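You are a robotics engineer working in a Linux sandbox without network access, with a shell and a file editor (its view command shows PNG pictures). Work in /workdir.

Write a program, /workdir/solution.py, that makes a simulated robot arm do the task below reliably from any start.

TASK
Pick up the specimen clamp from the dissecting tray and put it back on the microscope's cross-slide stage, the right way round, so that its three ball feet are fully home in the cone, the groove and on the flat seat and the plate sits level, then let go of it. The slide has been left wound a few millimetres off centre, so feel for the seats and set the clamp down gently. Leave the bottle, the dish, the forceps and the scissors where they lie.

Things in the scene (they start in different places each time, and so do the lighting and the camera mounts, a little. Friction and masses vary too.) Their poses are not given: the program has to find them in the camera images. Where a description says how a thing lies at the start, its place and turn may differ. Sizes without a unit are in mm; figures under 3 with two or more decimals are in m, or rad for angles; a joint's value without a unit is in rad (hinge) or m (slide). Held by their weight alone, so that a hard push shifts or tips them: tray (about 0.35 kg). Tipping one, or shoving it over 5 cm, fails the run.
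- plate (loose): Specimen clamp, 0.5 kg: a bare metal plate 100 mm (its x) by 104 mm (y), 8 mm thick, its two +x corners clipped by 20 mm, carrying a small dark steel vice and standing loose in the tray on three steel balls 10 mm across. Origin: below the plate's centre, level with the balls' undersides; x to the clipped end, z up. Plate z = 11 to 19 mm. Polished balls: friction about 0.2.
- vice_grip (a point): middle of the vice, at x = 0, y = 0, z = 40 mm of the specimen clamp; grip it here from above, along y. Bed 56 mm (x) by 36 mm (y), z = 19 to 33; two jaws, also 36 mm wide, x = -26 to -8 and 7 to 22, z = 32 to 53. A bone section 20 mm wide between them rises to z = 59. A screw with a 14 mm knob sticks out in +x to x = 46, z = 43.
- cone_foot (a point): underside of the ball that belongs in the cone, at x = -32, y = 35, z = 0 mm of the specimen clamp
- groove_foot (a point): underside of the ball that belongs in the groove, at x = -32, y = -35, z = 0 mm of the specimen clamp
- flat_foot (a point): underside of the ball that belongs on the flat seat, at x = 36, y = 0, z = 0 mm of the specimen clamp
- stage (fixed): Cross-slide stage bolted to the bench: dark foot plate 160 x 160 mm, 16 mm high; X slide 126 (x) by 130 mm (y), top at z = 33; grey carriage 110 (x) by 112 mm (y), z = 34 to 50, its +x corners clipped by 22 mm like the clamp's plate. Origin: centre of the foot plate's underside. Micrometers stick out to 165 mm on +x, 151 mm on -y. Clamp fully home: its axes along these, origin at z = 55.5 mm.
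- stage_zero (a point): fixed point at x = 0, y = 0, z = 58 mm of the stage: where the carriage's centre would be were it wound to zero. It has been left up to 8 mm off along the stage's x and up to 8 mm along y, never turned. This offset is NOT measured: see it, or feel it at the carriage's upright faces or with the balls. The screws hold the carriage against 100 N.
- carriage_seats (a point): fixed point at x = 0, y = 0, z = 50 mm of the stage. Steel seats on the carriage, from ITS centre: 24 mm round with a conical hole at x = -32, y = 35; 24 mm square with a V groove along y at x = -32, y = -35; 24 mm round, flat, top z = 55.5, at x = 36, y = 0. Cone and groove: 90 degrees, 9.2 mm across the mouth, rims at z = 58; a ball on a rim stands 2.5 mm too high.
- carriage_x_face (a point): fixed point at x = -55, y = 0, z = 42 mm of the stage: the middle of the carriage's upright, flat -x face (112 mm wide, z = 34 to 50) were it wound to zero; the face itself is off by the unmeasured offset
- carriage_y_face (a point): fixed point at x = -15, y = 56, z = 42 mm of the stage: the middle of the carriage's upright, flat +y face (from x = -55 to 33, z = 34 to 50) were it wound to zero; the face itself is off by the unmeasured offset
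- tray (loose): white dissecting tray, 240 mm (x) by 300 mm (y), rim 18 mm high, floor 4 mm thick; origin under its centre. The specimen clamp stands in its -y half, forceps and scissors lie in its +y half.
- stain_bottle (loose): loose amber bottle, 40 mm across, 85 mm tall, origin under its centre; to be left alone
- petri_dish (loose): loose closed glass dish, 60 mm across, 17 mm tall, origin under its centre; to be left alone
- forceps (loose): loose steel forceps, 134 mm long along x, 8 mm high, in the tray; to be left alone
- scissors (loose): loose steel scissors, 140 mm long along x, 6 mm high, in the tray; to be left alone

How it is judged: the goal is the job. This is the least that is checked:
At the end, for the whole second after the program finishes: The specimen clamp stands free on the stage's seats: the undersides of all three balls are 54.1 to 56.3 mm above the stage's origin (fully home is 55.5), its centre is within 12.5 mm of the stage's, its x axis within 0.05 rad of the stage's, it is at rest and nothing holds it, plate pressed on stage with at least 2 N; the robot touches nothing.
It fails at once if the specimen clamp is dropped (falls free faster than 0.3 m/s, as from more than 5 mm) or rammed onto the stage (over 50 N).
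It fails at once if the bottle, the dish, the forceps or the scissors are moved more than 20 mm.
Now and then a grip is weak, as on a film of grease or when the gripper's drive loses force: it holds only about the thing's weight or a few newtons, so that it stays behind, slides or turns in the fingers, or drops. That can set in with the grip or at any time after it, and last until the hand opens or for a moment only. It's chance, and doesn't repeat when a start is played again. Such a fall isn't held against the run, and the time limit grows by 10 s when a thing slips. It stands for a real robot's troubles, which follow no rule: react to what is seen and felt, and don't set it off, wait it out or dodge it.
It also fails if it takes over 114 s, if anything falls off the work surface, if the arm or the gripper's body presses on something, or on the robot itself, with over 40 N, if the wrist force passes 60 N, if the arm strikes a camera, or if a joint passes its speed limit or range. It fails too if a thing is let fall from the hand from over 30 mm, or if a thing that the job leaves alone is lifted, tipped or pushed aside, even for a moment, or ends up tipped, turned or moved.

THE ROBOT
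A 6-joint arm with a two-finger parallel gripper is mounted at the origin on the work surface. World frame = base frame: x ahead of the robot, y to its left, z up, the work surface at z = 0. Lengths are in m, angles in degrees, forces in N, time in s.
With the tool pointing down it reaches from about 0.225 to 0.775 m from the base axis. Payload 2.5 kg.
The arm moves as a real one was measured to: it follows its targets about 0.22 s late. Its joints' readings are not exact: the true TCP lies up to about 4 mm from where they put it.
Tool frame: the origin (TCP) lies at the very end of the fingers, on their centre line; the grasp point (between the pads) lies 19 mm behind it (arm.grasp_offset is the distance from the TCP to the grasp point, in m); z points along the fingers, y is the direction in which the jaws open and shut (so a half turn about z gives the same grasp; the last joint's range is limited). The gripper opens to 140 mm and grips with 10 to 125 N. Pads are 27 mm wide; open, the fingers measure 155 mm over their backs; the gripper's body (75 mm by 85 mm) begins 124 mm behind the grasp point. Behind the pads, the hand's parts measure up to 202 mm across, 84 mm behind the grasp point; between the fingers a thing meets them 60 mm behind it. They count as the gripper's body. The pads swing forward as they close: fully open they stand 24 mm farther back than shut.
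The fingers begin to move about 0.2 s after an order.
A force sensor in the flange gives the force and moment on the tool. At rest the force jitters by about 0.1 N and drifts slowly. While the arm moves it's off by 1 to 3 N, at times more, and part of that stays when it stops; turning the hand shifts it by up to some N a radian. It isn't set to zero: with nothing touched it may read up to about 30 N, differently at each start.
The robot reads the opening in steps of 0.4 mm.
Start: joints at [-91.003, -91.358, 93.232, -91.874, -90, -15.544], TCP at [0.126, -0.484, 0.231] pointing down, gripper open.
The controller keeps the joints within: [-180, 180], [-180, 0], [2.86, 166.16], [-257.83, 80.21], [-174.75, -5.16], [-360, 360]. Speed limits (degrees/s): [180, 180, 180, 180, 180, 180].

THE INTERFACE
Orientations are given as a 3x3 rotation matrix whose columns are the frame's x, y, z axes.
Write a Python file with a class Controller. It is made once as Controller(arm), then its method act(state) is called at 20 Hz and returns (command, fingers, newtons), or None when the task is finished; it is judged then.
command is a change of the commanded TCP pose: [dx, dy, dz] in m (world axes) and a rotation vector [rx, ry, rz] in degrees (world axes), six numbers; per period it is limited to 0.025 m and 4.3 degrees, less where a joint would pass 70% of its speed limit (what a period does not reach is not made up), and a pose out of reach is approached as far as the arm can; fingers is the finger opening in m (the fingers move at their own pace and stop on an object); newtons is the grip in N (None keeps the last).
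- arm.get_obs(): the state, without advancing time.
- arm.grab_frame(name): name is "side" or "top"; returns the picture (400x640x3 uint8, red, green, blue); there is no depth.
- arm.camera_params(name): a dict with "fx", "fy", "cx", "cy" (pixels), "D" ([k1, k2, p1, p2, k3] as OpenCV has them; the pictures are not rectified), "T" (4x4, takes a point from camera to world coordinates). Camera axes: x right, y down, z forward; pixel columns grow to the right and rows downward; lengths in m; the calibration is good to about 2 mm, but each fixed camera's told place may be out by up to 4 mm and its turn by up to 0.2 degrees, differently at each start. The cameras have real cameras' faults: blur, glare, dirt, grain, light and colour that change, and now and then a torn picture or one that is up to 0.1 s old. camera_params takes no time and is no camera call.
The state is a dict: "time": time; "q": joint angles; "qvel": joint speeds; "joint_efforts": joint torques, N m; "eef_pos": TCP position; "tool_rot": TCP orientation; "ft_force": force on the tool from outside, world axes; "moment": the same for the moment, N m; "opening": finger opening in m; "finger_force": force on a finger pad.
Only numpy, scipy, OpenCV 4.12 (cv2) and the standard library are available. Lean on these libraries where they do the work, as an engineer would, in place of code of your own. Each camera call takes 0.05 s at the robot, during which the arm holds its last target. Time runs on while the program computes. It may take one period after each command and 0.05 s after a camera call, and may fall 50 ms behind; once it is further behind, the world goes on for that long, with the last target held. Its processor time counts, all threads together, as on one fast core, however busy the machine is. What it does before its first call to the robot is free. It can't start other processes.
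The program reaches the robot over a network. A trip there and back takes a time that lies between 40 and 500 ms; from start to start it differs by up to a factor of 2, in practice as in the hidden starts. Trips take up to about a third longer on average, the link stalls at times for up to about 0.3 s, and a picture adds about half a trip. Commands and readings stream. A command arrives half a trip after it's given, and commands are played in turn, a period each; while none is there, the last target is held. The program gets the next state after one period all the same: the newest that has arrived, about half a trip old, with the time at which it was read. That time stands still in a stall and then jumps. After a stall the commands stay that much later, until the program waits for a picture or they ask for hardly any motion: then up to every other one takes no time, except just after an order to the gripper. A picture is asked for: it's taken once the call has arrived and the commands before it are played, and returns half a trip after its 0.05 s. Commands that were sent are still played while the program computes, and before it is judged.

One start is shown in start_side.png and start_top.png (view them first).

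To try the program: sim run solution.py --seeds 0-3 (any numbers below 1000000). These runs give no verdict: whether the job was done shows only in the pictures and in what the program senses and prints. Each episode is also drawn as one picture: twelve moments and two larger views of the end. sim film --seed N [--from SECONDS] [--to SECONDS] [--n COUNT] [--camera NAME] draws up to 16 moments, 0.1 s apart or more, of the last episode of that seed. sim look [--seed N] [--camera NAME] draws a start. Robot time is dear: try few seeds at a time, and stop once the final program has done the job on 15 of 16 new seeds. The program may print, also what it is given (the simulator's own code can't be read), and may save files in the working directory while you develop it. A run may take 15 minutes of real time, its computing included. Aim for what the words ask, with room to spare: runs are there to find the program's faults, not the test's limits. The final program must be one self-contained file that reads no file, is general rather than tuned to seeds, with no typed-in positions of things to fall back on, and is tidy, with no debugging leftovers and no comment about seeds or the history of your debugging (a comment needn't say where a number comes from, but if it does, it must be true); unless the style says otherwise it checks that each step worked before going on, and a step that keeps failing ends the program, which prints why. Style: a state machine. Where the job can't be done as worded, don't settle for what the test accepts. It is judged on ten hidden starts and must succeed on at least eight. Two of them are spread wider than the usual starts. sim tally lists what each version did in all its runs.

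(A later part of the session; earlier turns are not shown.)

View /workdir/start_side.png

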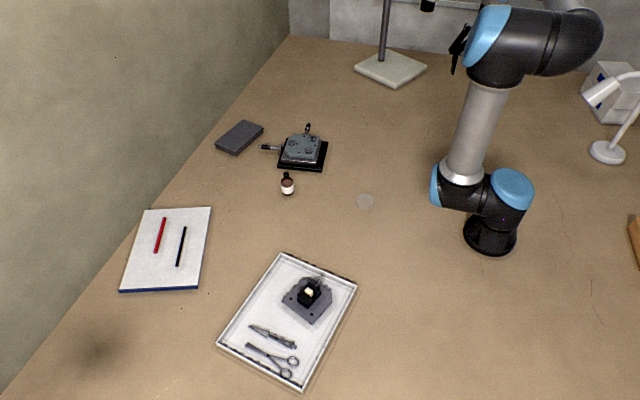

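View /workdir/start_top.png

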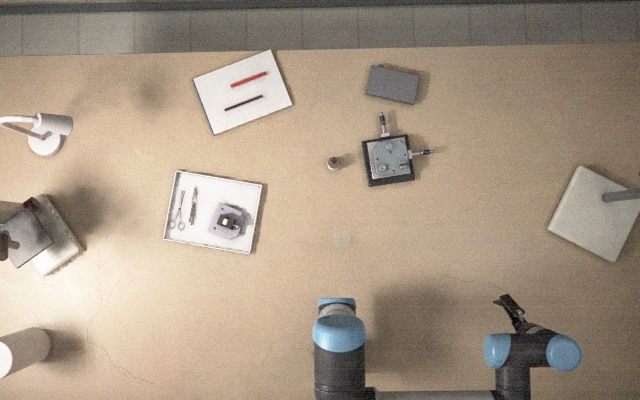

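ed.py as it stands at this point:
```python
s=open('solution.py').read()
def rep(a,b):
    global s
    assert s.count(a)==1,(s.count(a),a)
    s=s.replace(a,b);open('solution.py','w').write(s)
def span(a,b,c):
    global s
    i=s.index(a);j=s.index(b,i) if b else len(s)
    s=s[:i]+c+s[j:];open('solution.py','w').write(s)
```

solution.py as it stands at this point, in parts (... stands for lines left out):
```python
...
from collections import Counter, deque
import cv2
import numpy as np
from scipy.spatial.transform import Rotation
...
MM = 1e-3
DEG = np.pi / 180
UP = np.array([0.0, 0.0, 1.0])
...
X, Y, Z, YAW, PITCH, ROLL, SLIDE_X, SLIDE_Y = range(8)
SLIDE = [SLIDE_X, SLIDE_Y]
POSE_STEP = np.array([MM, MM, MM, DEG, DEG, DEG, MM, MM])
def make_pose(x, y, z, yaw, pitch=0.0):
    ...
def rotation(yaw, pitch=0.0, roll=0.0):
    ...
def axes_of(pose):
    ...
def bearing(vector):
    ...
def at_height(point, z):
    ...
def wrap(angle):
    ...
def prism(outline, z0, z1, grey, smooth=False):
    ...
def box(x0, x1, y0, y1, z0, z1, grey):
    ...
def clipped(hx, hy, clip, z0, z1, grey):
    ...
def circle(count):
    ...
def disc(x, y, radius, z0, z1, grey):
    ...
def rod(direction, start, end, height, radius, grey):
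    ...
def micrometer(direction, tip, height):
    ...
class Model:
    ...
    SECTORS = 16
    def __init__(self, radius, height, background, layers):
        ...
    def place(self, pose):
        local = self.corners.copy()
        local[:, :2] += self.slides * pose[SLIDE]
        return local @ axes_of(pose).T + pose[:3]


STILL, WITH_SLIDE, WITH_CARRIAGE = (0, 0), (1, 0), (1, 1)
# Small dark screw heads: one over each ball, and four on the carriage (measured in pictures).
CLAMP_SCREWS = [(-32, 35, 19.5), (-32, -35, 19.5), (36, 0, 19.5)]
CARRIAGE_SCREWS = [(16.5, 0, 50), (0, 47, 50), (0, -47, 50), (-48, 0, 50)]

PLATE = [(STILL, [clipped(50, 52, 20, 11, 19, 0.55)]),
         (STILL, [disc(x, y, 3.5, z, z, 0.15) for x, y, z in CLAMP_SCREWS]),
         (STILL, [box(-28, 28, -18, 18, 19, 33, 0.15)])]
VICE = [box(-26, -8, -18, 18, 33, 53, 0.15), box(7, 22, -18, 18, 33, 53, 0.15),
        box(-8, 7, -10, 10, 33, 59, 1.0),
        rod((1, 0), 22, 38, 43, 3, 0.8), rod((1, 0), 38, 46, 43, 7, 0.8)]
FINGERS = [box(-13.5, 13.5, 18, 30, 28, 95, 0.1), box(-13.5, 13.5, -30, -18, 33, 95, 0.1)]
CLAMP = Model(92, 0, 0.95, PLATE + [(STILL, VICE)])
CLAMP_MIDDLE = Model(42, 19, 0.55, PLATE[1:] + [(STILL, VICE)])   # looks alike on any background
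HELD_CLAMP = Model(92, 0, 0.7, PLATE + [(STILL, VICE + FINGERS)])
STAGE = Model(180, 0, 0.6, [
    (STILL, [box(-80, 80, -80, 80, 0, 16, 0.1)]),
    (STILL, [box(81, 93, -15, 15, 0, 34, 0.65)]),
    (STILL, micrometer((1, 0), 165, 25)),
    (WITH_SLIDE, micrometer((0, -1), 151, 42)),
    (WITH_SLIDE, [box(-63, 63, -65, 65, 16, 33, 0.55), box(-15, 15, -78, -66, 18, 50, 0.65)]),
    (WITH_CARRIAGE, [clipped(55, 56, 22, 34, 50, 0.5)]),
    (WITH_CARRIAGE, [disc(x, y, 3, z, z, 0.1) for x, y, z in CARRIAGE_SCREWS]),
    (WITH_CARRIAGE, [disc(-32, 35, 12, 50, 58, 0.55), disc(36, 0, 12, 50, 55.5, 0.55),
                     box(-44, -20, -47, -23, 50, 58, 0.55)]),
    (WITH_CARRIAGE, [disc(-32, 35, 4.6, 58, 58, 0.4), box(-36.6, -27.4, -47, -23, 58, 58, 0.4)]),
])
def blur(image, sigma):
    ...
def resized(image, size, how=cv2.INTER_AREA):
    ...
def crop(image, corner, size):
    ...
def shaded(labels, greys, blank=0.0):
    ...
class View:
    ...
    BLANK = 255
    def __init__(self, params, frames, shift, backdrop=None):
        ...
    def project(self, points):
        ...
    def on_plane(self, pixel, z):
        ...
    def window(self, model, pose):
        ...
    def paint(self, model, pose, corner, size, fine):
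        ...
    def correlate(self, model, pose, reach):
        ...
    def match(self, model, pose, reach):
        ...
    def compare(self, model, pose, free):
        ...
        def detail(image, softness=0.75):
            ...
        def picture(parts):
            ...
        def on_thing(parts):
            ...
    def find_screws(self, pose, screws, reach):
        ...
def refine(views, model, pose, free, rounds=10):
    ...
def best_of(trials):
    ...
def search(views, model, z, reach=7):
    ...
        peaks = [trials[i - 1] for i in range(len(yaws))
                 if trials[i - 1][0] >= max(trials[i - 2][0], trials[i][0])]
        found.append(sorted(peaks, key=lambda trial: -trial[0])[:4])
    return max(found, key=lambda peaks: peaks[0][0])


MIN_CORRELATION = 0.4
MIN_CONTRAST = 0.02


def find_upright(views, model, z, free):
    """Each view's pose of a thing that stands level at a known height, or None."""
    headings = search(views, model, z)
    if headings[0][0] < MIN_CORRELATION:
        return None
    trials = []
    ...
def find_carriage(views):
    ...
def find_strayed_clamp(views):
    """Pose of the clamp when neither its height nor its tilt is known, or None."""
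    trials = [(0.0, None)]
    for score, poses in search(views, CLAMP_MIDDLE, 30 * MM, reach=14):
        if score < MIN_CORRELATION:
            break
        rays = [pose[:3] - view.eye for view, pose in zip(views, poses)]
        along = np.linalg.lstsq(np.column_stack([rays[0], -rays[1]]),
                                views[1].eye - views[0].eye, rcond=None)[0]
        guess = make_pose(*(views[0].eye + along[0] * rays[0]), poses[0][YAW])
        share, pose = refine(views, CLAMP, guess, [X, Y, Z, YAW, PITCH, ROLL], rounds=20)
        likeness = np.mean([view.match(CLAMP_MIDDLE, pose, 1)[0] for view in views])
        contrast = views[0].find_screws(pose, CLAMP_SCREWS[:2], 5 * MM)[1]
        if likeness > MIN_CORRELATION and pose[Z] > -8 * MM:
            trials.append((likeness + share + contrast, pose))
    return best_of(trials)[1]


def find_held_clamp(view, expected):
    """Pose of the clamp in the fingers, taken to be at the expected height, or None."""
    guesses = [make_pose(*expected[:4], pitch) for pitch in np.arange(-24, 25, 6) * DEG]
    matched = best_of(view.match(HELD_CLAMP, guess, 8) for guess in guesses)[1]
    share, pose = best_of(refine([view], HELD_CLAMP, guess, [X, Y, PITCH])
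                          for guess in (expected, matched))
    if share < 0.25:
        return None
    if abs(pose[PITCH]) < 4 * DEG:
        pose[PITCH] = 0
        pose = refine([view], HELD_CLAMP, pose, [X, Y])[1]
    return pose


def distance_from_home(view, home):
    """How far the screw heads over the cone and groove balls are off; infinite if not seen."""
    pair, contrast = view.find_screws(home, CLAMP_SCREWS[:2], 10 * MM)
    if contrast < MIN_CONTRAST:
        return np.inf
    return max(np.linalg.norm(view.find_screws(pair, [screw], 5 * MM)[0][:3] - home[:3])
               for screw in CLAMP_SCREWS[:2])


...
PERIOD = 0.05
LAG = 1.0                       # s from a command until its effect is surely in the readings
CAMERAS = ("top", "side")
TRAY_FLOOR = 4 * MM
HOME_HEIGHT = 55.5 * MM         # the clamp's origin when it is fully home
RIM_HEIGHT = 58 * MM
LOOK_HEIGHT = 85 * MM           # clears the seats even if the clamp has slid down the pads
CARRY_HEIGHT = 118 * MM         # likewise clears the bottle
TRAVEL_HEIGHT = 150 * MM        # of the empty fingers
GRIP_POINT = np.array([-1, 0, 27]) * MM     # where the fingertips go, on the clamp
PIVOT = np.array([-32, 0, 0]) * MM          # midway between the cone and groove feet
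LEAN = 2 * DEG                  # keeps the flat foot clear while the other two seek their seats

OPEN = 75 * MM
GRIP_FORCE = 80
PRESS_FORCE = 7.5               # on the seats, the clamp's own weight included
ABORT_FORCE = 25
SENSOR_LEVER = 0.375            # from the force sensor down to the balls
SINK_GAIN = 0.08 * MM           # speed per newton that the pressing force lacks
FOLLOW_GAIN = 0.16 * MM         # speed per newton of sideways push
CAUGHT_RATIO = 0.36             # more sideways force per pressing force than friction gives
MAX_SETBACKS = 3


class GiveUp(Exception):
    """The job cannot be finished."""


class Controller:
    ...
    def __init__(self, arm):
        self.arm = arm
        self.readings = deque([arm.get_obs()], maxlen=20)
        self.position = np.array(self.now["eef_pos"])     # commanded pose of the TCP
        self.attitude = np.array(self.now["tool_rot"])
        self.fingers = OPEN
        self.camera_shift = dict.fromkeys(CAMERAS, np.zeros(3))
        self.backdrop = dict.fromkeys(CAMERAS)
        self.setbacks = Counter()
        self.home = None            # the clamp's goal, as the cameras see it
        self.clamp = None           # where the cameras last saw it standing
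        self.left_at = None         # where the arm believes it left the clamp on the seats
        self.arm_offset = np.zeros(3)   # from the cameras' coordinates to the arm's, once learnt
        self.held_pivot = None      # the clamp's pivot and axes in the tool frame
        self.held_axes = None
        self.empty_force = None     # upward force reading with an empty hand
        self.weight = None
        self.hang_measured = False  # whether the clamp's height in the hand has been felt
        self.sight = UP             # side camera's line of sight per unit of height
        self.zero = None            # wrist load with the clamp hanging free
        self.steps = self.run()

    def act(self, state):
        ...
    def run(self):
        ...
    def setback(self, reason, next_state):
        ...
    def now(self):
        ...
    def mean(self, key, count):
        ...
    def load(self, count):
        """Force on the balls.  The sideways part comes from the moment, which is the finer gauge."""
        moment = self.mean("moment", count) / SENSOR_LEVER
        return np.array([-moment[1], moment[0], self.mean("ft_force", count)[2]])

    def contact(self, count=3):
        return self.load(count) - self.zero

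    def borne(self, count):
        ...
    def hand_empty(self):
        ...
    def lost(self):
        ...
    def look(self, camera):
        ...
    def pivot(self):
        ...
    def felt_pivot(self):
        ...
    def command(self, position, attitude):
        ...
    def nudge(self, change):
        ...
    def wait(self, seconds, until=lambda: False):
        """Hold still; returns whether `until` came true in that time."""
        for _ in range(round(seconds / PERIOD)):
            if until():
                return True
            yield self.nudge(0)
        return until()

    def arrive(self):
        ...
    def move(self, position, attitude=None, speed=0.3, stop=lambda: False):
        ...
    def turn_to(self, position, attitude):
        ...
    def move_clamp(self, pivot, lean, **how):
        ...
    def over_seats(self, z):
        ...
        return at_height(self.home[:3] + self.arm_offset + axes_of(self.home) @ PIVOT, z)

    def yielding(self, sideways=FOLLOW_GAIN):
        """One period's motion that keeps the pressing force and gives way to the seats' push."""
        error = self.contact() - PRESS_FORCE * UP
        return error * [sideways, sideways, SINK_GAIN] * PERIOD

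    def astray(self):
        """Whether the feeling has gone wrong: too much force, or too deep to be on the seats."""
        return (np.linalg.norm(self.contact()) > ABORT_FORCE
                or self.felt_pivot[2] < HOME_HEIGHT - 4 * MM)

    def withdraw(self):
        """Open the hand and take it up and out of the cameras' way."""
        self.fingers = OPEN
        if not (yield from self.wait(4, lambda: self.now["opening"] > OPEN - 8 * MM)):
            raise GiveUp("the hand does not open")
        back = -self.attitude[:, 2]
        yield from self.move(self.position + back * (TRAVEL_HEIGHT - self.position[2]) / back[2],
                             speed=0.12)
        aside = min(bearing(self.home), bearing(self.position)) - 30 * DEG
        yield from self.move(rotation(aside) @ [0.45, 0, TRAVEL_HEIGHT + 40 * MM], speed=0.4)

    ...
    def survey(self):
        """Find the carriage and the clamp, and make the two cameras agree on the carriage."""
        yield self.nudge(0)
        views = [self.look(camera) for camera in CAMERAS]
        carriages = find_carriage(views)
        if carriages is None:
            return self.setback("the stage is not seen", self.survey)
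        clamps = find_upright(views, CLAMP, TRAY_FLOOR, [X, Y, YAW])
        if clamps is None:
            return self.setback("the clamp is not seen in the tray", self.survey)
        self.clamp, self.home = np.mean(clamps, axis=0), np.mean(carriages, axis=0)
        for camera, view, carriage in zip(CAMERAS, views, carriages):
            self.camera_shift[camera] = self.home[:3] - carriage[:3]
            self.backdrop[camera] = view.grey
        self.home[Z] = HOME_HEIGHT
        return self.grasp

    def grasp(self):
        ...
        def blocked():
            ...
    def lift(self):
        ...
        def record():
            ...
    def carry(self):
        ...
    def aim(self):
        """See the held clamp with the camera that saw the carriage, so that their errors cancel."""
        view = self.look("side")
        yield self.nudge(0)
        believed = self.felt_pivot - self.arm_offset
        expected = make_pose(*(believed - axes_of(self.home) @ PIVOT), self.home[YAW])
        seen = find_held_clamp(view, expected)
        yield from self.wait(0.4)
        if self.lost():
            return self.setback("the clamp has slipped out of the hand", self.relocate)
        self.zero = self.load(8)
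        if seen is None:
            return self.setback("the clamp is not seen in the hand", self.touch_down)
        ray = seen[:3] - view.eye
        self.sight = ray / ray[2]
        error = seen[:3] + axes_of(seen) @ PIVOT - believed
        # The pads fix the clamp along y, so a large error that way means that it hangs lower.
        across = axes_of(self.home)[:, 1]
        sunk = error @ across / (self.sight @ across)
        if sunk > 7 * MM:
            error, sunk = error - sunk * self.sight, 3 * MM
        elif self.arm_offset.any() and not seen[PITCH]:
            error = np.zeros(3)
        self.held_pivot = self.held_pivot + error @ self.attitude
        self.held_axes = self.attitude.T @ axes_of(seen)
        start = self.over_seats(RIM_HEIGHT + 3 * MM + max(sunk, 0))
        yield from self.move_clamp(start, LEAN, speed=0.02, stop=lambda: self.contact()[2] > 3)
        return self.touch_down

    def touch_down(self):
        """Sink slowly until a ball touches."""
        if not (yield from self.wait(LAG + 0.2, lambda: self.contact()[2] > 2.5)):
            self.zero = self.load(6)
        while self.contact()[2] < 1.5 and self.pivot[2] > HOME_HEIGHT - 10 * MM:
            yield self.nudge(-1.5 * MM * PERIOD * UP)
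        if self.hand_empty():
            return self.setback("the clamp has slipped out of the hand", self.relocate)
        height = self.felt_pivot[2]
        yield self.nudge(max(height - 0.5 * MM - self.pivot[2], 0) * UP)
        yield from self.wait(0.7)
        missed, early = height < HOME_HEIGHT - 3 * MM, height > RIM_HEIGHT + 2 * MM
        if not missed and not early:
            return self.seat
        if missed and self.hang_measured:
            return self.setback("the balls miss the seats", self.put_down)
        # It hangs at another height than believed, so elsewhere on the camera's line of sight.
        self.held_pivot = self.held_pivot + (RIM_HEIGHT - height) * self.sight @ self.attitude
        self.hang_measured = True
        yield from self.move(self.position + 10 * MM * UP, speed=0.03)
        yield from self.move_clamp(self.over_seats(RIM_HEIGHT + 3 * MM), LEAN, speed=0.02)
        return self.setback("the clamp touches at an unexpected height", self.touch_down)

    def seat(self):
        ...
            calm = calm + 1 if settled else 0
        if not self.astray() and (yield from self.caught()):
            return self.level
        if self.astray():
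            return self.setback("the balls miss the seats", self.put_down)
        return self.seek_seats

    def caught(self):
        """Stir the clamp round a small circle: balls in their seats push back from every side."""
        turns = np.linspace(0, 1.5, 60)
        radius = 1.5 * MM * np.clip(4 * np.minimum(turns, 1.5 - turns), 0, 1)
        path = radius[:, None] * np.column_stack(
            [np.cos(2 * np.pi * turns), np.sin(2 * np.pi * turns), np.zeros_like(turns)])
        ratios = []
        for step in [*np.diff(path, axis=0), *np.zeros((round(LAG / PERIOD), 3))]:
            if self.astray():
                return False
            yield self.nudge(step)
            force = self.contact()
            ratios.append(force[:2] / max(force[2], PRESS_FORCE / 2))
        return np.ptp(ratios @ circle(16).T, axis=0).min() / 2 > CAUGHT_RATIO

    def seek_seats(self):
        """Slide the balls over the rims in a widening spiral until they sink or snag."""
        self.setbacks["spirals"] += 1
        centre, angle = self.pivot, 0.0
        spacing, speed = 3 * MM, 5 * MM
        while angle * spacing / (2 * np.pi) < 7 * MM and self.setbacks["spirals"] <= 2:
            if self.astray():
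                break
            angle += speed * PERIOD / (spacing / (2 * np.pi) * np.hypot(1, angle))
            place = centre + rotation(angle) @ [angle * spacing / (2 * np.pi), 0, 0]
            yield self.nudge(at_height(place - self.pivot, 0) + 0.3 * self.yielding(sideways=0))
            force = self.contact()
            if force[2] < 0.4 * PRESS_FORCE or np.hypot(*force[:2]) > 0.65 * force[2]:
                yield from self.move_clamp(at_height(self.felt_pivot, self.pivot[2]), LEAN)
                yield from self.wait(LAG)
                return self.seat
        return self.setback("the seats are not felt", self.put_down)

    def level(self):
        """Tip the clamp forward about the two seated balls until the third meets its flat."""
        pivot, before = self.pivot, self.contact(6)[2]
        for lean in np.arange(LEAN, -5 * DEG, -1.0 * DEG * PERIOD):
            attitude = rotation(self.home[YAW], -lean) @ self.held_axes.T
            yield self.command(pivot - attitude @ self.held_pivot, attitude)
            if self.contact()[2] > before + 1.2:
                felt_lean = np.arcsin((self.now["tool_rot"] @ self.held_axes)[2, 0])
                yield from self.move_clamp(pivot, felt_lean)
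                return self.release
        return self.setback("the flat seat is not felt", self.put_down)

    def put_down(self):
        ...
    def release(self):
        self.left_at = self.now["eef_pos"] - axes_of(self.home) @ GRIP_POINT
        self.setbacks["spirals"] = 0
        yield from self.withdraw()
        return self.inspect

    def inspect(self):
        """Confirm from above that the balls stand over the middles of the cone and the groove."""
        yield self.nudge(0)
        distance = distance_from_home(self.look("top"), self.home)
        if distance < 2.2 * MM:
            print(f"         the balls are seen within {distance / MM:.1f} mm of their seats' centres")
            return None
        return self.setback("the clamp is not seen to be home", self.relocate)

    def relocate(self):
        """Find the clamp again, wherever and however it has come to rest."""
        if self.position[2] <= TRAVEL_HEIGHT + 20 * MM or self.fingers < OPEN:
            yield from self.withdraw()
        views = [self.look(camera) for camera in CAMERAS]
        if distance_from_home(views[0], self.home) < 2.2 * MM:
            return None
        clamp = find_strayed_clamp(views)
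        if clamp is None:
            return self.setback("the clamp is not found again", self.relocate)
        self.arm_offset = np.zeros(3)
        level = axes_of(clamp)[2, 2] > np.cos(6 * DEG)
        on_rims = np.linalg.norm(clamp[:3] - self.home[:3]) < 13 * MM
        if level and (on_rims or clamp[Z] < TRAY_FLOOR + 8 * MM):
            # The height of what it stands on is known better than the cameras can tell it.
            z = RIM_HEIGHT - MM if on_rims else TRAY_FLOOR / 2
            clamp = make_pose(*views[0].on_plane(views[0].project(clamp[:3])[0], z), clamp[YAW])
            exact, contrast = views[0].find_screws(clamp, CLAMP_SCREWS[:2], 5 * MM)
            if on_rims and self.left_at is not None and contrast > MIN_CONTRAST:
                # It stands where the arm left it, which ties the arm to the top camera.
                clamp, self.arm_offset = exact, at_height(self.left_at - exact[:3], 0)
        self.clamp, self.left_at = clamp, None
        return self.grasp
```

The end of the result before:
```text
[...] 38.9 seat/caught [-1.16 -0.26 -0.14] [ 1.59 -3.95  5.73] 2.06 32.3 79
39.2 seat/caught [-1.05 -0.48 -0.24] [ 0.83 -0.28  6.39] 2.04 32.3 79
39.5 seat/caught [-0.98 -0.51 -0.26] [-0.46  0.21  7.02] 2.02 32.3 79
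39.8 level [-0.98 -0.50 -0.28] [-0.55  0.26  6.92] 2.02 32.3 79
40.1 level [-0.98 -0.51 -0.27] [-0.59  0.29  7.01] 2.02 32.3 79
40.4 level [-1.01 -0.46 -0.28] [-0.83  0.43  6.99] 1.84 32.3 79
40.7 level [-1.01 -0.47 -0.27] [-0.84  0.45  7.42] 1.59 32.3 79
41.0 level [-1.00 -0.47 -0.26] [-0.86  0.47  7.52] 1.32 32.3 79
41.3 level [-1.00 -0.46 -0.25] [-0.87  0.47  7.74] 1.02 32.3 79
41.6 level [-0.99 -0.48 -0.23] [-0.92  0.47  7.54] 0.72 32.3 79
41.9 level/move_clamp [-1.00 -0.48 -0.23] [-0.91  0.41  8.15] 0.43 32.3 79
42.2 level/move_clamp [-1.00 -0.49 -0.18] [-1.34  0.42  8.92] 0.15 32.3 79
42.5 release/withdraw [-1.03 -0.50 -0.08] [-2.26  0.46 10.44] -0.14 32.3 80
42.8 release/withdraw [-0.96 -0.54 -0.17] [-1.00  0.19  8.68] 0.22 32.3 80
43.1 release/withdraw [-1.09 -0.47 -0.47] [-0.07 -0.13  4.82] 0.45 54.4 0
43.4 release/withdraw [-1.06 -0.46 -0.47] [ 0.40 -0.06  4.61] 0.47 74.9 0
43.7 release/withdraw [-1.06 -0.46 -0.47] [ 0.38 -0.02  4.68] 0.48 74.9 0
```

```bash
cd /workdir; cat > a4.py <<'E'
import pickle,sys
from solution import *
np.set_printoptions(precision=2,suppress=True,linewidth=200)
def mk(p):
    v=View.__new__(View);v.__dict__=p[2];return v
def tile(v,im,c,models=()):
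    cor=v.project(c)[0].round().astype(int)-30;sz=np.array([60,60])
    t=resized(crop(im,cor,sz),sz*8,cv2.INTER_CUBIC).clip(0,255);t=cv2.cvtColor((255*(t/255)**.7).astype(np.uint8),cv2.COLOR_GRAY2BGR)
    for M,p in models:
        l=v.paint(M,p,cor,sz,8);l[(l<16)|(l==255)]=0
        t[(l!=np.roll(l,1,0))|(l!=np.roll(l,1,1))]=(0,255,0)
    return t
if __name__=='__main__':
  T=[]
  for f in sys.argv[1:]:
    d=pickle.load(open('data/r_%s.pkl'%f,'rb'));L=d['log'];h=d['home'];R=axes_of(h)
    for p in d['pics'][2:]:
        l=L[p[1]] if p[1]<len(L) else L[-1]
        if p[0]!='side' or not l['tag'].startswith('aim'): continue
        v=mk(p);e=make_pose(*(l['eef_pos']+l['tool_rot']@l['hp']-R@PIVOT),h[3]);s=find_held_clamp(v,e)
        print(f,(s-e)/POSE_STEP,refine([v],HELD_CLAMP,s,[0,1,4],20)[0],(refine([v],HELD_CLAMP,s,[0,1,4],20)[1]-s)/POSE_STEP)
        g=h.copy();g[2]=0
        T.append(np.hstack([tile(v,v.backdrop,h[:3]),tile(v,v.backdrop,h[:3],[(STAGE,g)]),tile(v,v.grey,e[:3]),tile(v,v.grey,e[:3],[(HELD_CLAMP,s)])]))
  cv2.imwrite('pics/e.png',np.vstack(T))
E
python3 a4.py 402153 388890 388129
```

View /workdir/pics/e.png

```text
402153 [-2.75  3.08  0.    0.    0.    0.    0.    0.  ] 0.42879242481526225 [-0.23  0.13  0.    0.    0.72  0.    0.    0.  ]
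402153 [-1.17 -1.58  0.    0.    0.    0.    0.    0.  ] 0.6502640531253662 [-0.2   0.12  0.    0.    0.89  0.    0.    0.  ]
388890 [ 1.57  5.87 -0.    0.    0.    0.    0.    0.  ] 0.7762215336874005 [-2.41  0.27  0.    0.    2.78  0.    0.    0.  ]
388129 [ 0.29 -3.89  0.    0.    0.    0.    0.    0.  ] 0.7298393467434945 [-0.14  0.19  0.    0.    0.45  0.    0.    0.  ]
```

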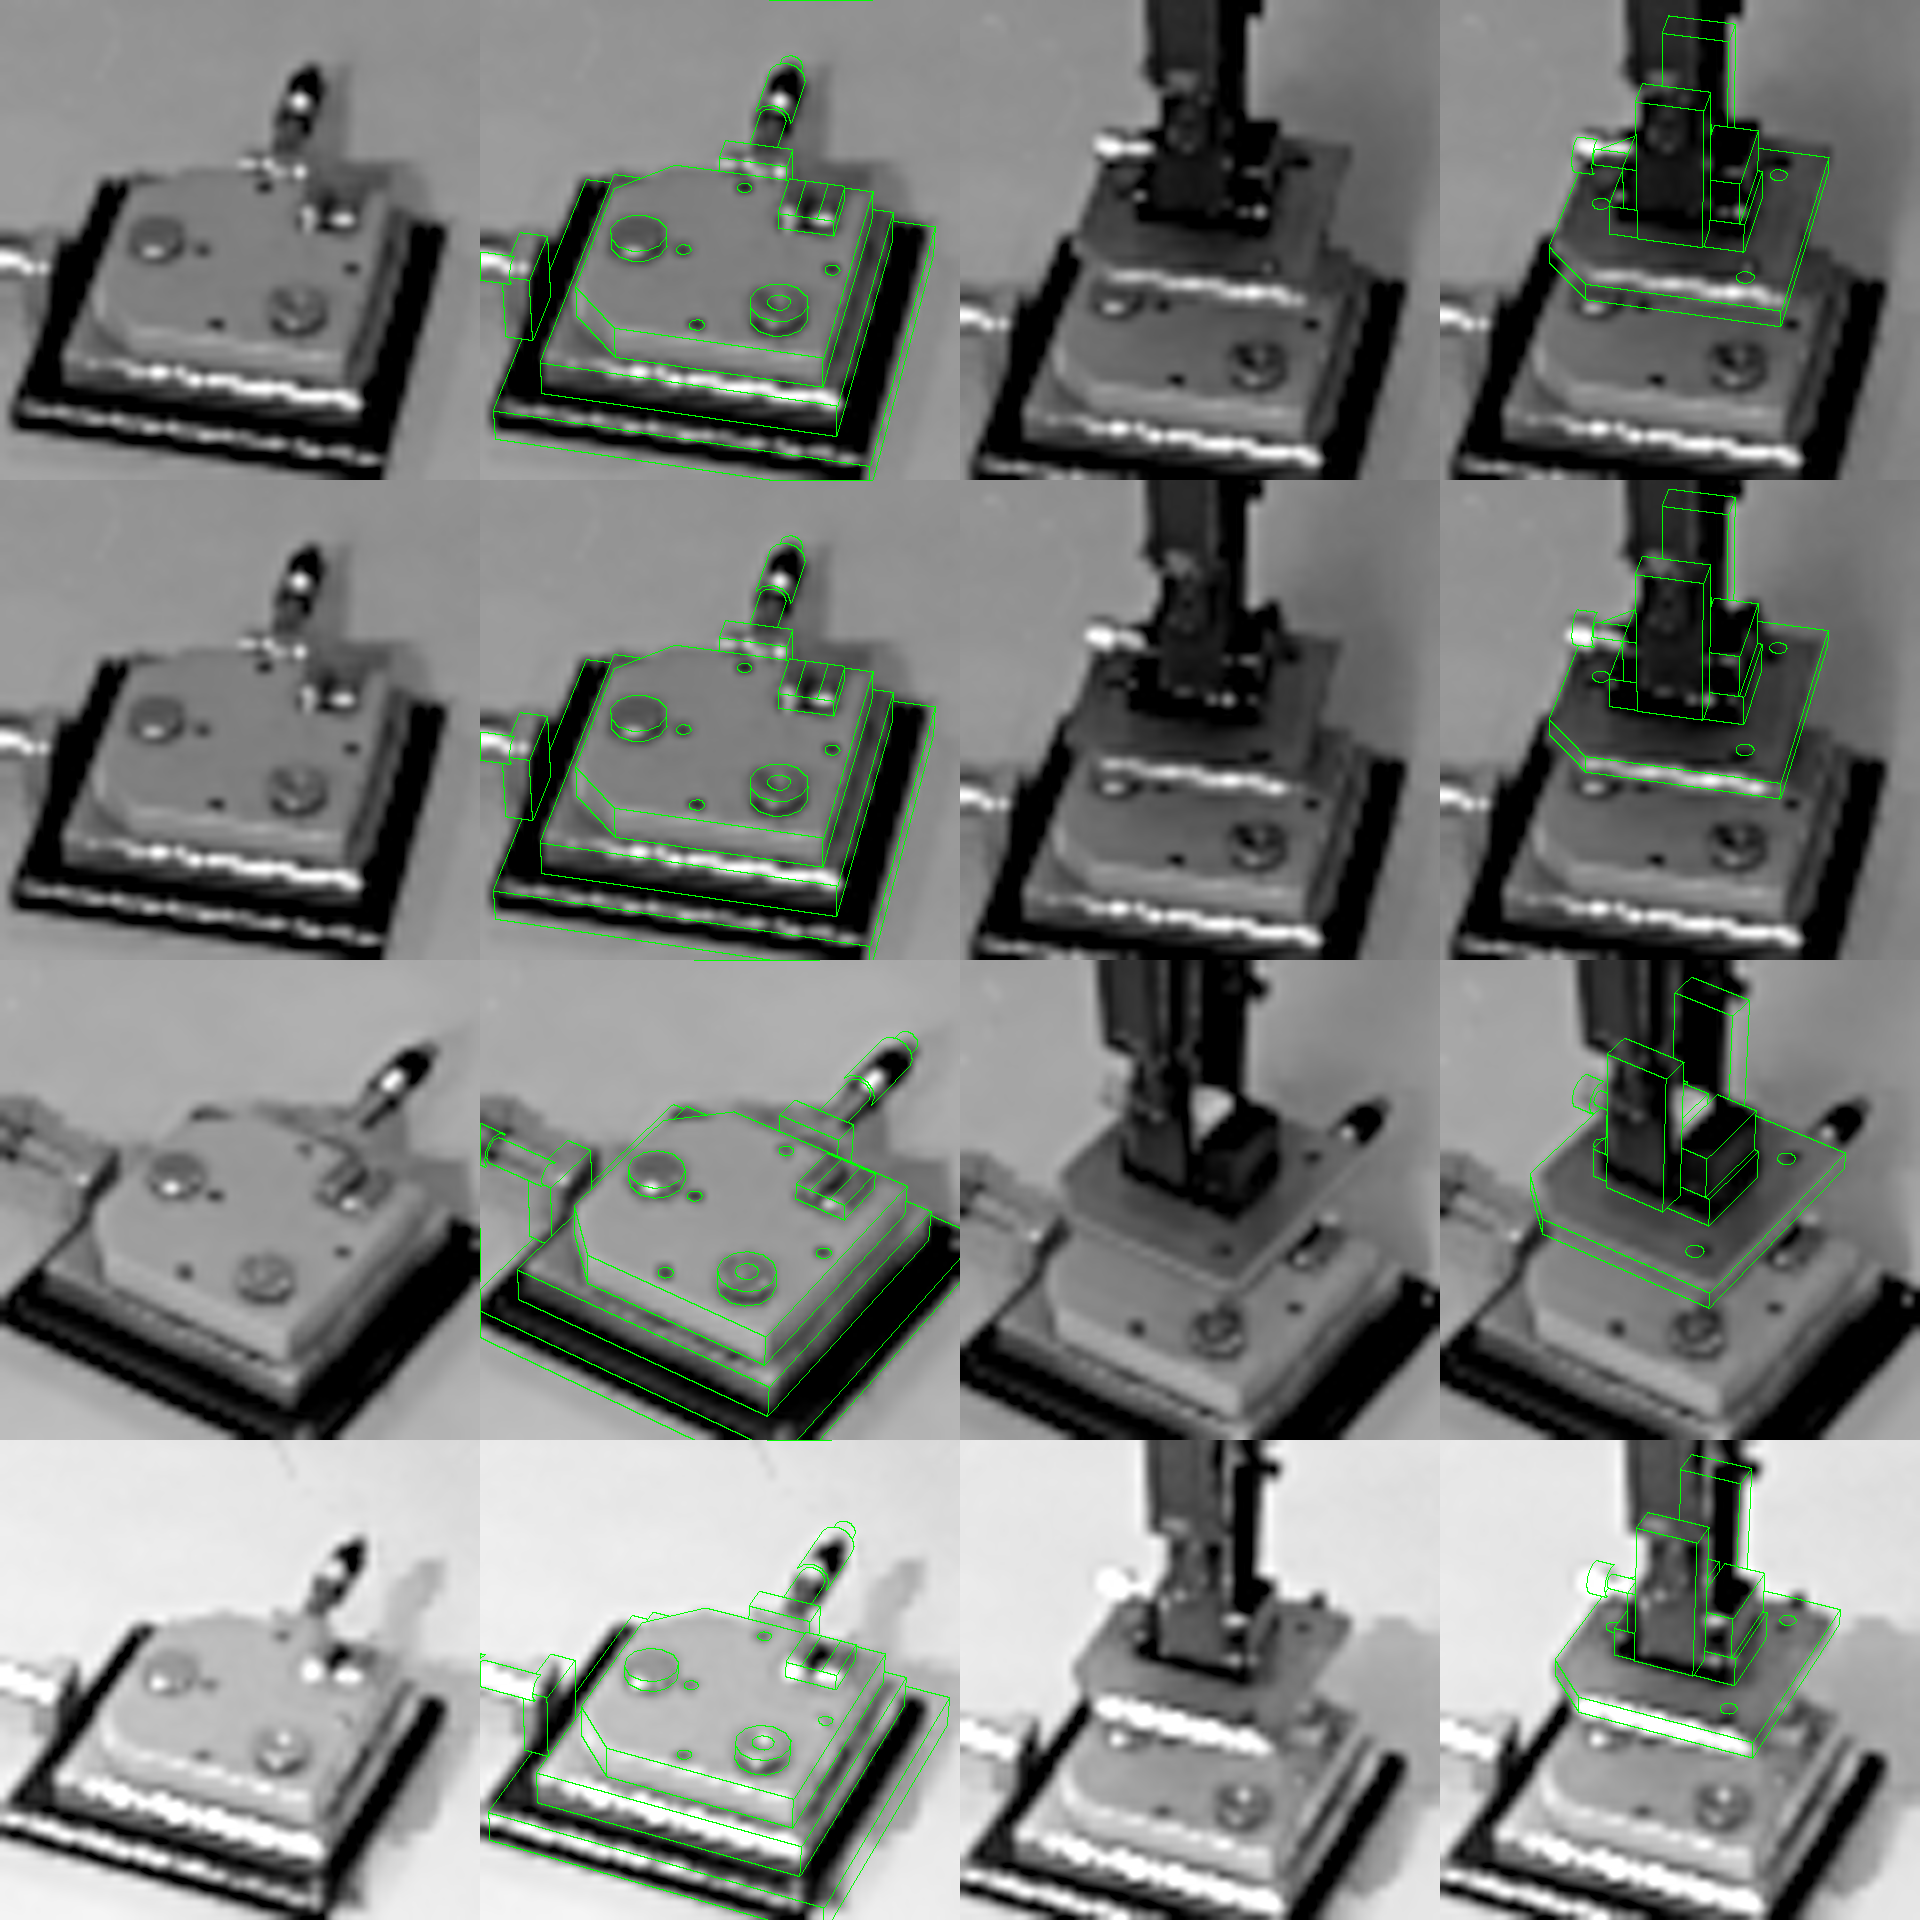

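```bash
cd /workdir; python3 - <<'E'
from ed import *
rep("HELD_CLAMP = Model(92, 0, 0.7, PLATE + [(STILL, VICE + FINGERS)])","""# As seen from its +y side; the pose's x slide stands for the fingers' place along the vice.
HELD_CLAMP = Model(92, 0, 0.7, PLATE + [
    (WITH_SLIDE, [box(-13.5, 13.5, -30, -18, 33, 95, 0.1)]),
    (STILL, VICE),
    (WITH_SLIDE, [box(-13.5, 13.5, 18, 26, 28, 95, 0.1)]),
])""")
span("FINGERS = [","CLAMP = Model(92, 0, 0.95","")
E
cat > a5.py <<'E'
import pickle,glob,time,copy
from a4 import *
C=[]
for f in sorted(glob.glob('data/r_*')):
    d=pickle.load(open(f,'rb'));L=d['log'];h=d['home'];R=axes_of(h)
    for p in d['pics'][2:]:
        l=L[min(p[1],len(L)-1)]
        if p[0]!='side' or not l['tag'].startswith('aim'): continue
        P=lambda x:x['eef_pos']+x['tool_rot']@l['hp']-R@PIVOT
        e=make_pose(*P(l),h[3]);n=next((x for x in L[p[1]:] if x['tag'][:5] in('level','relea','reloc')),None)
        t=(h[:3]-P(n))@R if n and n['tag'][:5]=='level' else np.full(3,np.nan)
        C.append((f[7:13],mk(p),e,t))
if __name__=='__main__':
  for f,v,e,t in C:
    R=axes_of(e);print(f,'truth',t[:2]*1e3)
    for g in(1,.5):
        w=copy.copy(v);w.grey=255*(v.grey/255)**g;w.backdrop=255*(v.backdrop/255)**g
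        t0=time.process_time()
        rs=[refine([w],HELD_CLAMP,make_pose(*(e[:3]+R[:,1]*y*MM),e[3]),[0,1,6]) for y in(-8,-4,0,4,8)]
        q,p=best_of(rs);q2,p2=refine([w],HELD_CLAMP,p,[0,1,4,6]);s,c=w.find_screws(p,CLAMP_SCREWS[:2],5*MM)
        print('  ',g,np.array([r[0] for r in rs]),((p-e)[:3]@R*1e3)[:2],'slide %.1f pitch %.1f'%(p[6]*1e3,p2[4]/DEG),'dots',((s-e)[:3]@R*1e3)[:2],'%.2f'%c,'t %.1f'%(time.process_time()-t0))
E
OPENBLAS_NUM_THREADS=1 python3 a5.py
```

```text
379860 truth [-2.9  -0.58]
   1 [0.74 0.75 0.74 0.63 0.63] [-3.47  1.08] slide -3.1 pitch 1.9 dots [-2.22 -0.42] 0.35 t 0.6
   0.5 [0.73 0.73 0.73 0.73 0.65] [-2.84  1.25] slide -2.4 pitch 1.8 dots [-2.34 -0.25] 0.40 t 0.5
388129 truth [ 0.99 -1.71]
   1 [0.78 0.78 0.78 0.78 0.61] [ 1.06 -3.81] slide -2.1 pitch 0.9 dots [ 1.06 -3.81] 0.00 t 0.4
   0.5 [0.71 0.71 0.71 0.71 0.71] [ 0.95 -3.41] slide -1.5 pitch 1.4 dots [ 0.95 -3.41] 0.00 t 0.5
388890 truth [-1.65  2.92]
   1 [0.81 0.81 0.81 0.81 0.81] [-2.49  5.35] slide 4.7 pitch 0.9 dots [-2.74  3.6 ] 0.34 t 0.4
   0.5 [0.77 0.78 0.78 0.77 0.78] [-2.38  5.3 ] slide 5.7 pitch 0.1 dots [-2.88  3.55] 0.23 t 0.5
402153 truth [nan nan]
   1 [0.68 0.68 0.43 0.41 0.4 ] [-2.27 -8.29] slide 2.9 pitch 0.9 dots [-1.52 -5.29] 0.08 t 0.5
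   0.5 [0.64 0.66 0.64 0.64 0.66] [-2.01 -7.54] slide 4.0 pitch 1.8 dots [-1.76 -4.79] 0.16 t 0.6
402153 truth [nan nan]
   1 [0.68 0.65 0.65 0.68 0.64] [-1.29 -1.45] slide -1.2 pitch 0.8 dots [-1.29 -1.45] 0.00 t 0.6
   0.5 [0.62 0.62 0.61 0.62 0.62] [-1.29 -1.02] slide 0.9 pitch 1.4 dots [0.46 3.73] 0.33 t 0.6
```

```bash
cd /workdir; python3 - <<'E'
from ed import *
span("    share, pose = best_of(refine([view], HELD_CLAMP","def distance_from_home",'''    # The plate's edge may glint or be dark, so a fit can lock on to the wrong side of it.
    starts = [make_pose(*(pose[:3] + axes_of(expected)[:, 1] * shift), pose[YAW], pose[PITCH])
              for pose in (expected, matched) for shift in (-6 * MM, 0, 6 * MM)]
    share, pose = best_of(refine([view], HELD_CLAMP, start, [X, Y, PITCH, SLIDE_X]) for start in starts)
    if share < 0.25:
        return None
    if abs(pose[PITCH]) < 4 * DEG:
        pose[PITCH] = 0
        pose = refine([view], HELD_CLAMP, pose, [X, Y, SLIDE_X])[1]
    exact, contrast = view.find_screws(pose, CLAMP_SCREWS[:2], 3.5 * MM)
    return exact if contrast > CLEAR_CONTRAST else pose


''')
rep("MIN_CONTRAST = 0.02\n","MIN_CONTRAST = 0.02\nCLEAR_CONTRAST = 0.15\n")
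rep('''            trials.append((likeness + share + contrast, pose))
    return best_of(trials)[1]
''','''            trials.append((likeness + share + contrast, pose))
    pose = best_of(trials)[1]
    if pose is None:
        return None
    return best_of(refine(views, CLAMP, pose + make_pose(0, 0, rise, 0), [X, Y, Z, YAW, PITCH, ROLL])
                   for rise in (-6 * MM, 0, 6 * MM))[1]
''')
rep("LEAN = 2 * DEG                  #","LEAN = 2.5 * DEG                #")
rep("PRESS_FORCE = 7.5               #","PRESS_FORCE = 9                 #")
rep("ABORT_FORCE = 25","ABORT_FORCE = 28")
rep("SINK_GAIN = 0.08 * MM  ","SINK_GAIN = 0.09 * MM  ");rep("FOLLOW_GAIN = 0.16","FOLLOW_GAIN = 0.23")
rep('''        return self.load(count) - self.zero
''','''        """What the seats add to the load, allowing for the two balls' lever about the tool axis."""
        force = self.load(count) - self.zero
        return force - axes_of(self.home) @ PIVOT * force[2] / SENSOR_LEVER
''')
rep('"""Force on the balls.  The sideways','"""Mean force at the fingertips.  The sideways')
span("    def astray(self):","    def withdraw",'''    def astray(self):
        """Whether the feeling has gone wrong: too much force, or too deep to be on the seats."""
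        return np.linalg.norm(self.contact()) > ABORT_FORCE or self.felt_pivot[2] < self.deepest

''')
rep("        self.steps = self.run()","""        self.deepest = None         # lowest height at which the balls can still be on the seats
        self.searches = 0           # made since the clamp last touched down
        self.felt_home = False
        self.steps = self.run()""")
rep("RIM_HEIGHT + 3 * MM + max(sunk, 0))","RIM_HEIGHT + 2.5 * MM + (max(sunk, 0) / 2 if self.hang_measured else 6 * MM))")
rep('''            error, sunk = error - sunk * self.sight, 3 * MM
''','''            error, self.hang_measured = error - sunk * self.sight, False
''')
span('''        if not (yield from self.wait(LAG + 0.2''',"    def caught",'''        steps, settled = 0, round((LAG + 0.1) / PERIOD)
        while self.pivot[2] > HOME_HEIGHT - 10 * MM:
            if self.contact()[2] > (2.5 if steps <= settled else 1.5):
                break
            if steps == settled:
                self.zero = self.load(5)
            steps += 1
            yield self.nudge(-1.6 * MM * PERIOD * UP)
        if self.hand_empty():
            return self.setback("the clamp has slipped out of the hand", self.relocate)
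        height = self.felt_pivot[2]
        self.deepest = max(height - 4.2 * MM, HOME_HEIGHT - 3.5 * MM)
        yield self.nudge(np.clip(height - 0.5 * MM - self.pivot[2], 0, 20 * MM) * UP)
        yield from self.wait(0.6)
        if HOME_HEIGHT - 2.5 * MM < height < RIM_HEIGHT + 2 * MM:
            return self.seat
        if height < HOME_HEIGHT and self.hang_measured:
            return self.setback("the balls miss the seats", self.put_down)
        # It hangs at another height than believed.  If it did so when it was seen, it is
        # elsewhere on the camera's line of sight; if not, it has since slid down the pads.
        way = UP if self.hang_measured else self.sight
        self.held_pivot = self.held_pivot + (RIM_HEIGHT - height) * way @ self.attitude
        self.hang_measured = True
        yield from self.hop(self.over_seats(0))
        return self.setback("the clamp touches at an unexpected height", self.touch_down)

    def seat(self):
        """Press lightly and let the cone and groove draw the balls in, then feel that they hold."""
        start, calm = self.pivot, 0
        for _ in range(round(9 / PERIOD)):
            if calm * PERIOD > 0.5 or self.astray():
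                break
            yield self.nudge(self.yielding())
            force = self.contact()
            settled = abs(force[2] - PRESS_FORCE) < 1.5 and np.hypot(*force[:2]) < 0.17 * force[2]
            calm = calm + 1 if settled else 0
        slid = at_height(self.pivot - start, 0)
        if self.astray() and self.contact(6)[2] < 0.6 * self.weight and np.linalg.norm(slid) > 0.7 * MM:
            yield from self.hop(self.pivot - slid * SEAT_TO_FALLEN_BALL / np.linalg.norm(slid))
            return self.setback("a ball slides off the outer edge of its seat", self.touch_down)
        hold, slope = yield from self.stir()
        if self.astray():
            return self.setback("the clamp does not rest on the seats", self.put_down)
        if hold > CAUGHT_RATIO:
            return self.level
        self.searches += 1
        if self.searches > 3:
            return self.setback("the seats are not felt", self.put_down)
        if np.linalg.norm(slope) < 0.2:
            return self.seek_seats
        yield from self.move(self.position + at_height(slope, 0) * 1.2 * MM / np.linalg.norm(slope))
        return self.seat

''')
span("    def caught","    def seek_seats","")
rep("    def withdraw(self):",'''    def hop(self, pivot):
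        """Take the clamp off the seats and hold it just above them at another place."""
        clear = RIM_HEIGHT + 3 * MM
        yield from self.move_clamp(at_height(self.pivot, clear), LEAN, speed=0.03)
        yield from self.move_clamp(at_height(pivot, clear), LEAN, speed=0.03)
        yield from self.wait(LAG / 2)

    def stir(self):
        """Push the clamp round a small circle: balls in their seats push back from every side.

        Returns the weakest side's resistance and the mean push, both per pressing force.
        """
        turns = np.linspace(0, 1.5, 54)
        radius = 1.5 * MM * np.clip(4 * np.minimum(turns, 1.5 - turns), 0, 1)
        path = [rotation(2 * np.pi * turn) @ [r, 0, 0] for turn, r in zip(turns, radius)]
        ratios = []
        for step in [*np.diff(path, axis=0), *np.zeros((round(0.7 * LAG / PERIOD), 3))]:
            force = self.contact()
            ratios.append(force[:2] / max(force[2], PRESS_FORCE / 2))
            if self.astray():
                break
            yield self.nudge(step)
        return np.ptp(ratios @ circle(16).T, axis=0).min() / 2, np.mean(ratios, axis=0)

    def withdraw(self):''')
rep("radius = 1.5 * MM","radius = 1.7 * MM")
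rep("LEAN = 2.5","SEAT_TO_FALLEN_BALL = 16.5 * MM             # about a seat's radius plus a ball's\nLEAN = 2.5")
span('''        self.setbacks["spirals"] += 1''',"            angle += speed",'''        centre, angle = self.pivot, 0.0
        spacing, speed = 3.5 * MM, 6 * MM
        while angle * spacing / (2 * np.pi) < 8 * MM and not self.astray():
''')
rep('self.setbacks["spirals"] = 0','self.searches = 0')
rep("# made since the clamp last touched down","# for the seats, with the present grip")
span("        pivot, before = self.pivot",'        return self.setback("the flat seat','''        pivot, least = self.pivot, np.inf
        for lean in np.arange(LEAN, -5 * DEG, -1.1 * DEG * PERIOD):
            attitude = rotation(self.home[YAW], -lean) @ self.held_axes.T
            yield self.command(pivot - attitude @ self.held_pivot, attitude)
            felt_lean = np.arcsin((self.now["tool_rot"] @ self.held_axes)[2, 0])
            if felt_lean < LEAN - 0.2 * DEG:
                least = min(least, self.contact(6)[2])
            if self.contact()[2] > least + 1.5:
                yield from self.move_clamp(pivot, felt_lean + 0.2 * DEG)
                self.felt_home = True
                return self.release
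''')
rep('''        if distance_from_home(views[0], self.home) < 2.2 * MM:
            return None
''','''        distance = distance_from_home(views[0], self.home)
        if distance < HOME_TOLERANCE:
            return None
''')
rep("if distance < 2.2 * MM:","if distance < HOME_TOLERANCE:")
rep("MAX_SETBACKS = 3","HOME_TOLERANCE = 2.2 * MM       # a free ball this near its seat's centre can only rest fully home\nMAX_SETBACKS = 3")
rep('''        self.arm_offset = np.zeros(3)
        level =''','''        looks_home = (np.linalg.norm(clamp[:2] - self.home[:2]) < 3.5 * MM
                      and abs(wrap(clamp[YAW] - self.home[YAW])) < 3 * DEG)
        if np.isinf(distance) and looks_home and self.felt_home:
            print("         the screw heads are not seen, but its outline agrees with what was felt")
            return None
        self.arm_offset, self.felt_home = np.zeros(3), False
        level =''')
rep('''        yield self.nudge(0)
        distance = distance_from_home(self.look''','''        distance = distance_from_home(self.look''')
rep('''"top"), self.home)
''','''"top"), self.home)
        yield self.nudge(0)
''')
E
cat >> devtail.py <<'E'
_st=_Base.stir
def stir(s):
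    r=yield from _st(s);print('   stir %.2f'%r[0],r[1].round(2),'at',((s.felt_pivot-s.over_seats(HOME_HEIGHT))@axes_of(s.home)*1e3).round(1),'w %.1f'%s.weight);return r
_Base.stir=stir
E
cat > r.sh <<'E'
#!/bin/bash
sim run $1 --seeds $2 | grep -v drawn | sed -E 's/ +/ /g; s/peaks \(.*\)://' | awk '/^seed/{printf "\n\n"} {printf "%s |",$0}'; echo
E
chmod +x r.sh; cat solution.py devtail.py > dev.py; ./r.sh dev.py 3-3;  ./r.sh dev.py 6-11
```

```text


seed 3: ran (48.38 s, 3.64 s of it while the program computed) |  {'wrist_N': 11.23, 'joint_speed': 0.5} | printed: | 0.0 s survey | 0.0 s grasp | 15.4 s lift | 17.3 s carry | 21.2 s aim | held [-1.7 -8.8 0. ] | 26.4 s touch_down | 29.4 s seat | stir 0.64 [ 0. -0.05] at [ 0.3 -2.1 -0.1] w 6.5 | 38.2 s level | 41.6 s release | 44.5 s inspect | the balls are seen within 0.6 mm of their seats' centres | Done: the clamp is home on its seats. | data/r_402153.pkl |1 run |


seed 6: ran (49.31 s, 3.47 s of it while the program computed) |  {'wrist_N': 11.22, 'joint_speed': 0.53} | printed: | 0.0 s survey | 0.0 s grasp | 15.4 s lift | 17.3 s carry | 22.9 s aim | held [ 2.7 -3.5 0. ] | 28.0 s touch_down | 31.0 s seat | stir 0.71 [-0. -0.1] at [1.1 1.4 0.2] w 6.6 | 38.2 s level | 42.3 s release | 45.3 s inspect | the balls are seen within 0.6 mm of their seats' centres | Done: the clamp is home on its seats. | data/r_416180.pkl |

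seed 7: ran (44.29 s, 3.33 s of it while the program computed) |  {'wrist_N': 13.23, 'joint_speed': 0.52} | printed: | 0.0 s survey | 0.0 s grasp | 14.0 s lift | 15.8 s carry | 21.1 s aim | held [ 3.6 -3.4 0. ] | 25.7 s touch_down | 29.2 s seat | stir 0.72 [ 0.02 -0.1 ] at [0.4 0.6 0.5] w 6.2 | 34.3 s level | 38.4 s release | 41.0 s inspect | the balls are seen within 0.5 mm of their seats' centres | Done: the clamp is home on its seats. | data/r_376513.pkl |

seed 8: ran (59.46 s, 3.59 s of it while the program computed) |  {'wrist_N': 10.91, 'joint_speed': 0.39} | printed: | 0.0 s survey | 0.0 s grasp | 15.7 s lift | 17.6 s carry | 22.3 s aim | held [-2.6 -2.1 0. ] | 27.3 s touch_down | the clamp touches at an unexpected height | 30.0 s touch_down | 32.7 s seat | stir 0.18 [0.02 0.33] at [-0.2 1.4 1.9] w 6.0 | 38.3 s seat | stir 0.64 [ 0.03 -0.08] at [0.2 4.7 0.2] w 6.0 | 48.4 s level | 52.6 s release | 55.6 s inspect | the balls are seen within 0.5 mm of their seats' centres | Done: the clamp is home on its seats. | data/r_410173.pkl |

seed 9: ran (42.41 s, 3.32 s of it while the program computed) |  {'wrist_N': 8.94, 'joint_speed': 0.5} | printed: | 0.0 s survey | 0.0 s grasp | 13.3 s lift | 15.2 s carry | 19.4 s aim | held [-3.5 2.6 0. ] | 23.8 s touch_down | 28.6 s seat | stir 0.77 [ 0.01 -0.06] at [-0.1 0.4 -0.4] w 5.5 | 33.4 s level | 36.5 s release | 39.3 s inspect | the balls are seen within 1.0 mm of their seats' centres | Done: the clamp is home on its seats. | data/r_387275.pkl |

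seed 10: ran (44.49 s, 3.54 s of it while the program computed) |  {'wrist_N': 11.75, 'joint_speed': 0.44} | printed: | 0.0 s survey | 0.0 s grasp | 14.3 s lift | 16.2 s carry | 20.9 s aim | held [-0.1 0.4 0. ] | 25.5 s touch_down | 29.4 s seat | stir 0.71 [ 0.04 -0.1 ] at [-0.6 -0.5 -0.2] w 5.7 | 35.0 s level | 38.4 s release | 41.1 s inspect | the balls are seen within 0.4 mm of their seats' centres | Done: the clamp is home on its seats. | data/r_414831.pkl |

seed 11: ran (45.28 s, 3.32 s of it while the program computed) |  {'wrist_N': 12.37, 'joint_speed': 0.46} | printed: | 0.0 s survey | 0.0 s grasp | 14.5 s lift | 16.4 s carry | 20.9 s aim | held [-3. -2.6 0. ] | 25.9 s touch_down | 29.5 s seat | stir 0.71 [-0.02 -0.14] at [0.2 1.2 0.1] w 5.6 | 35.4 s level | 38.9 s release | 41.5 s inspect | the balls are seen within 0.3 mm of their seats' centres | Done: the clamp is home on its seats. | data/r_386228.pkl |6 run |
```

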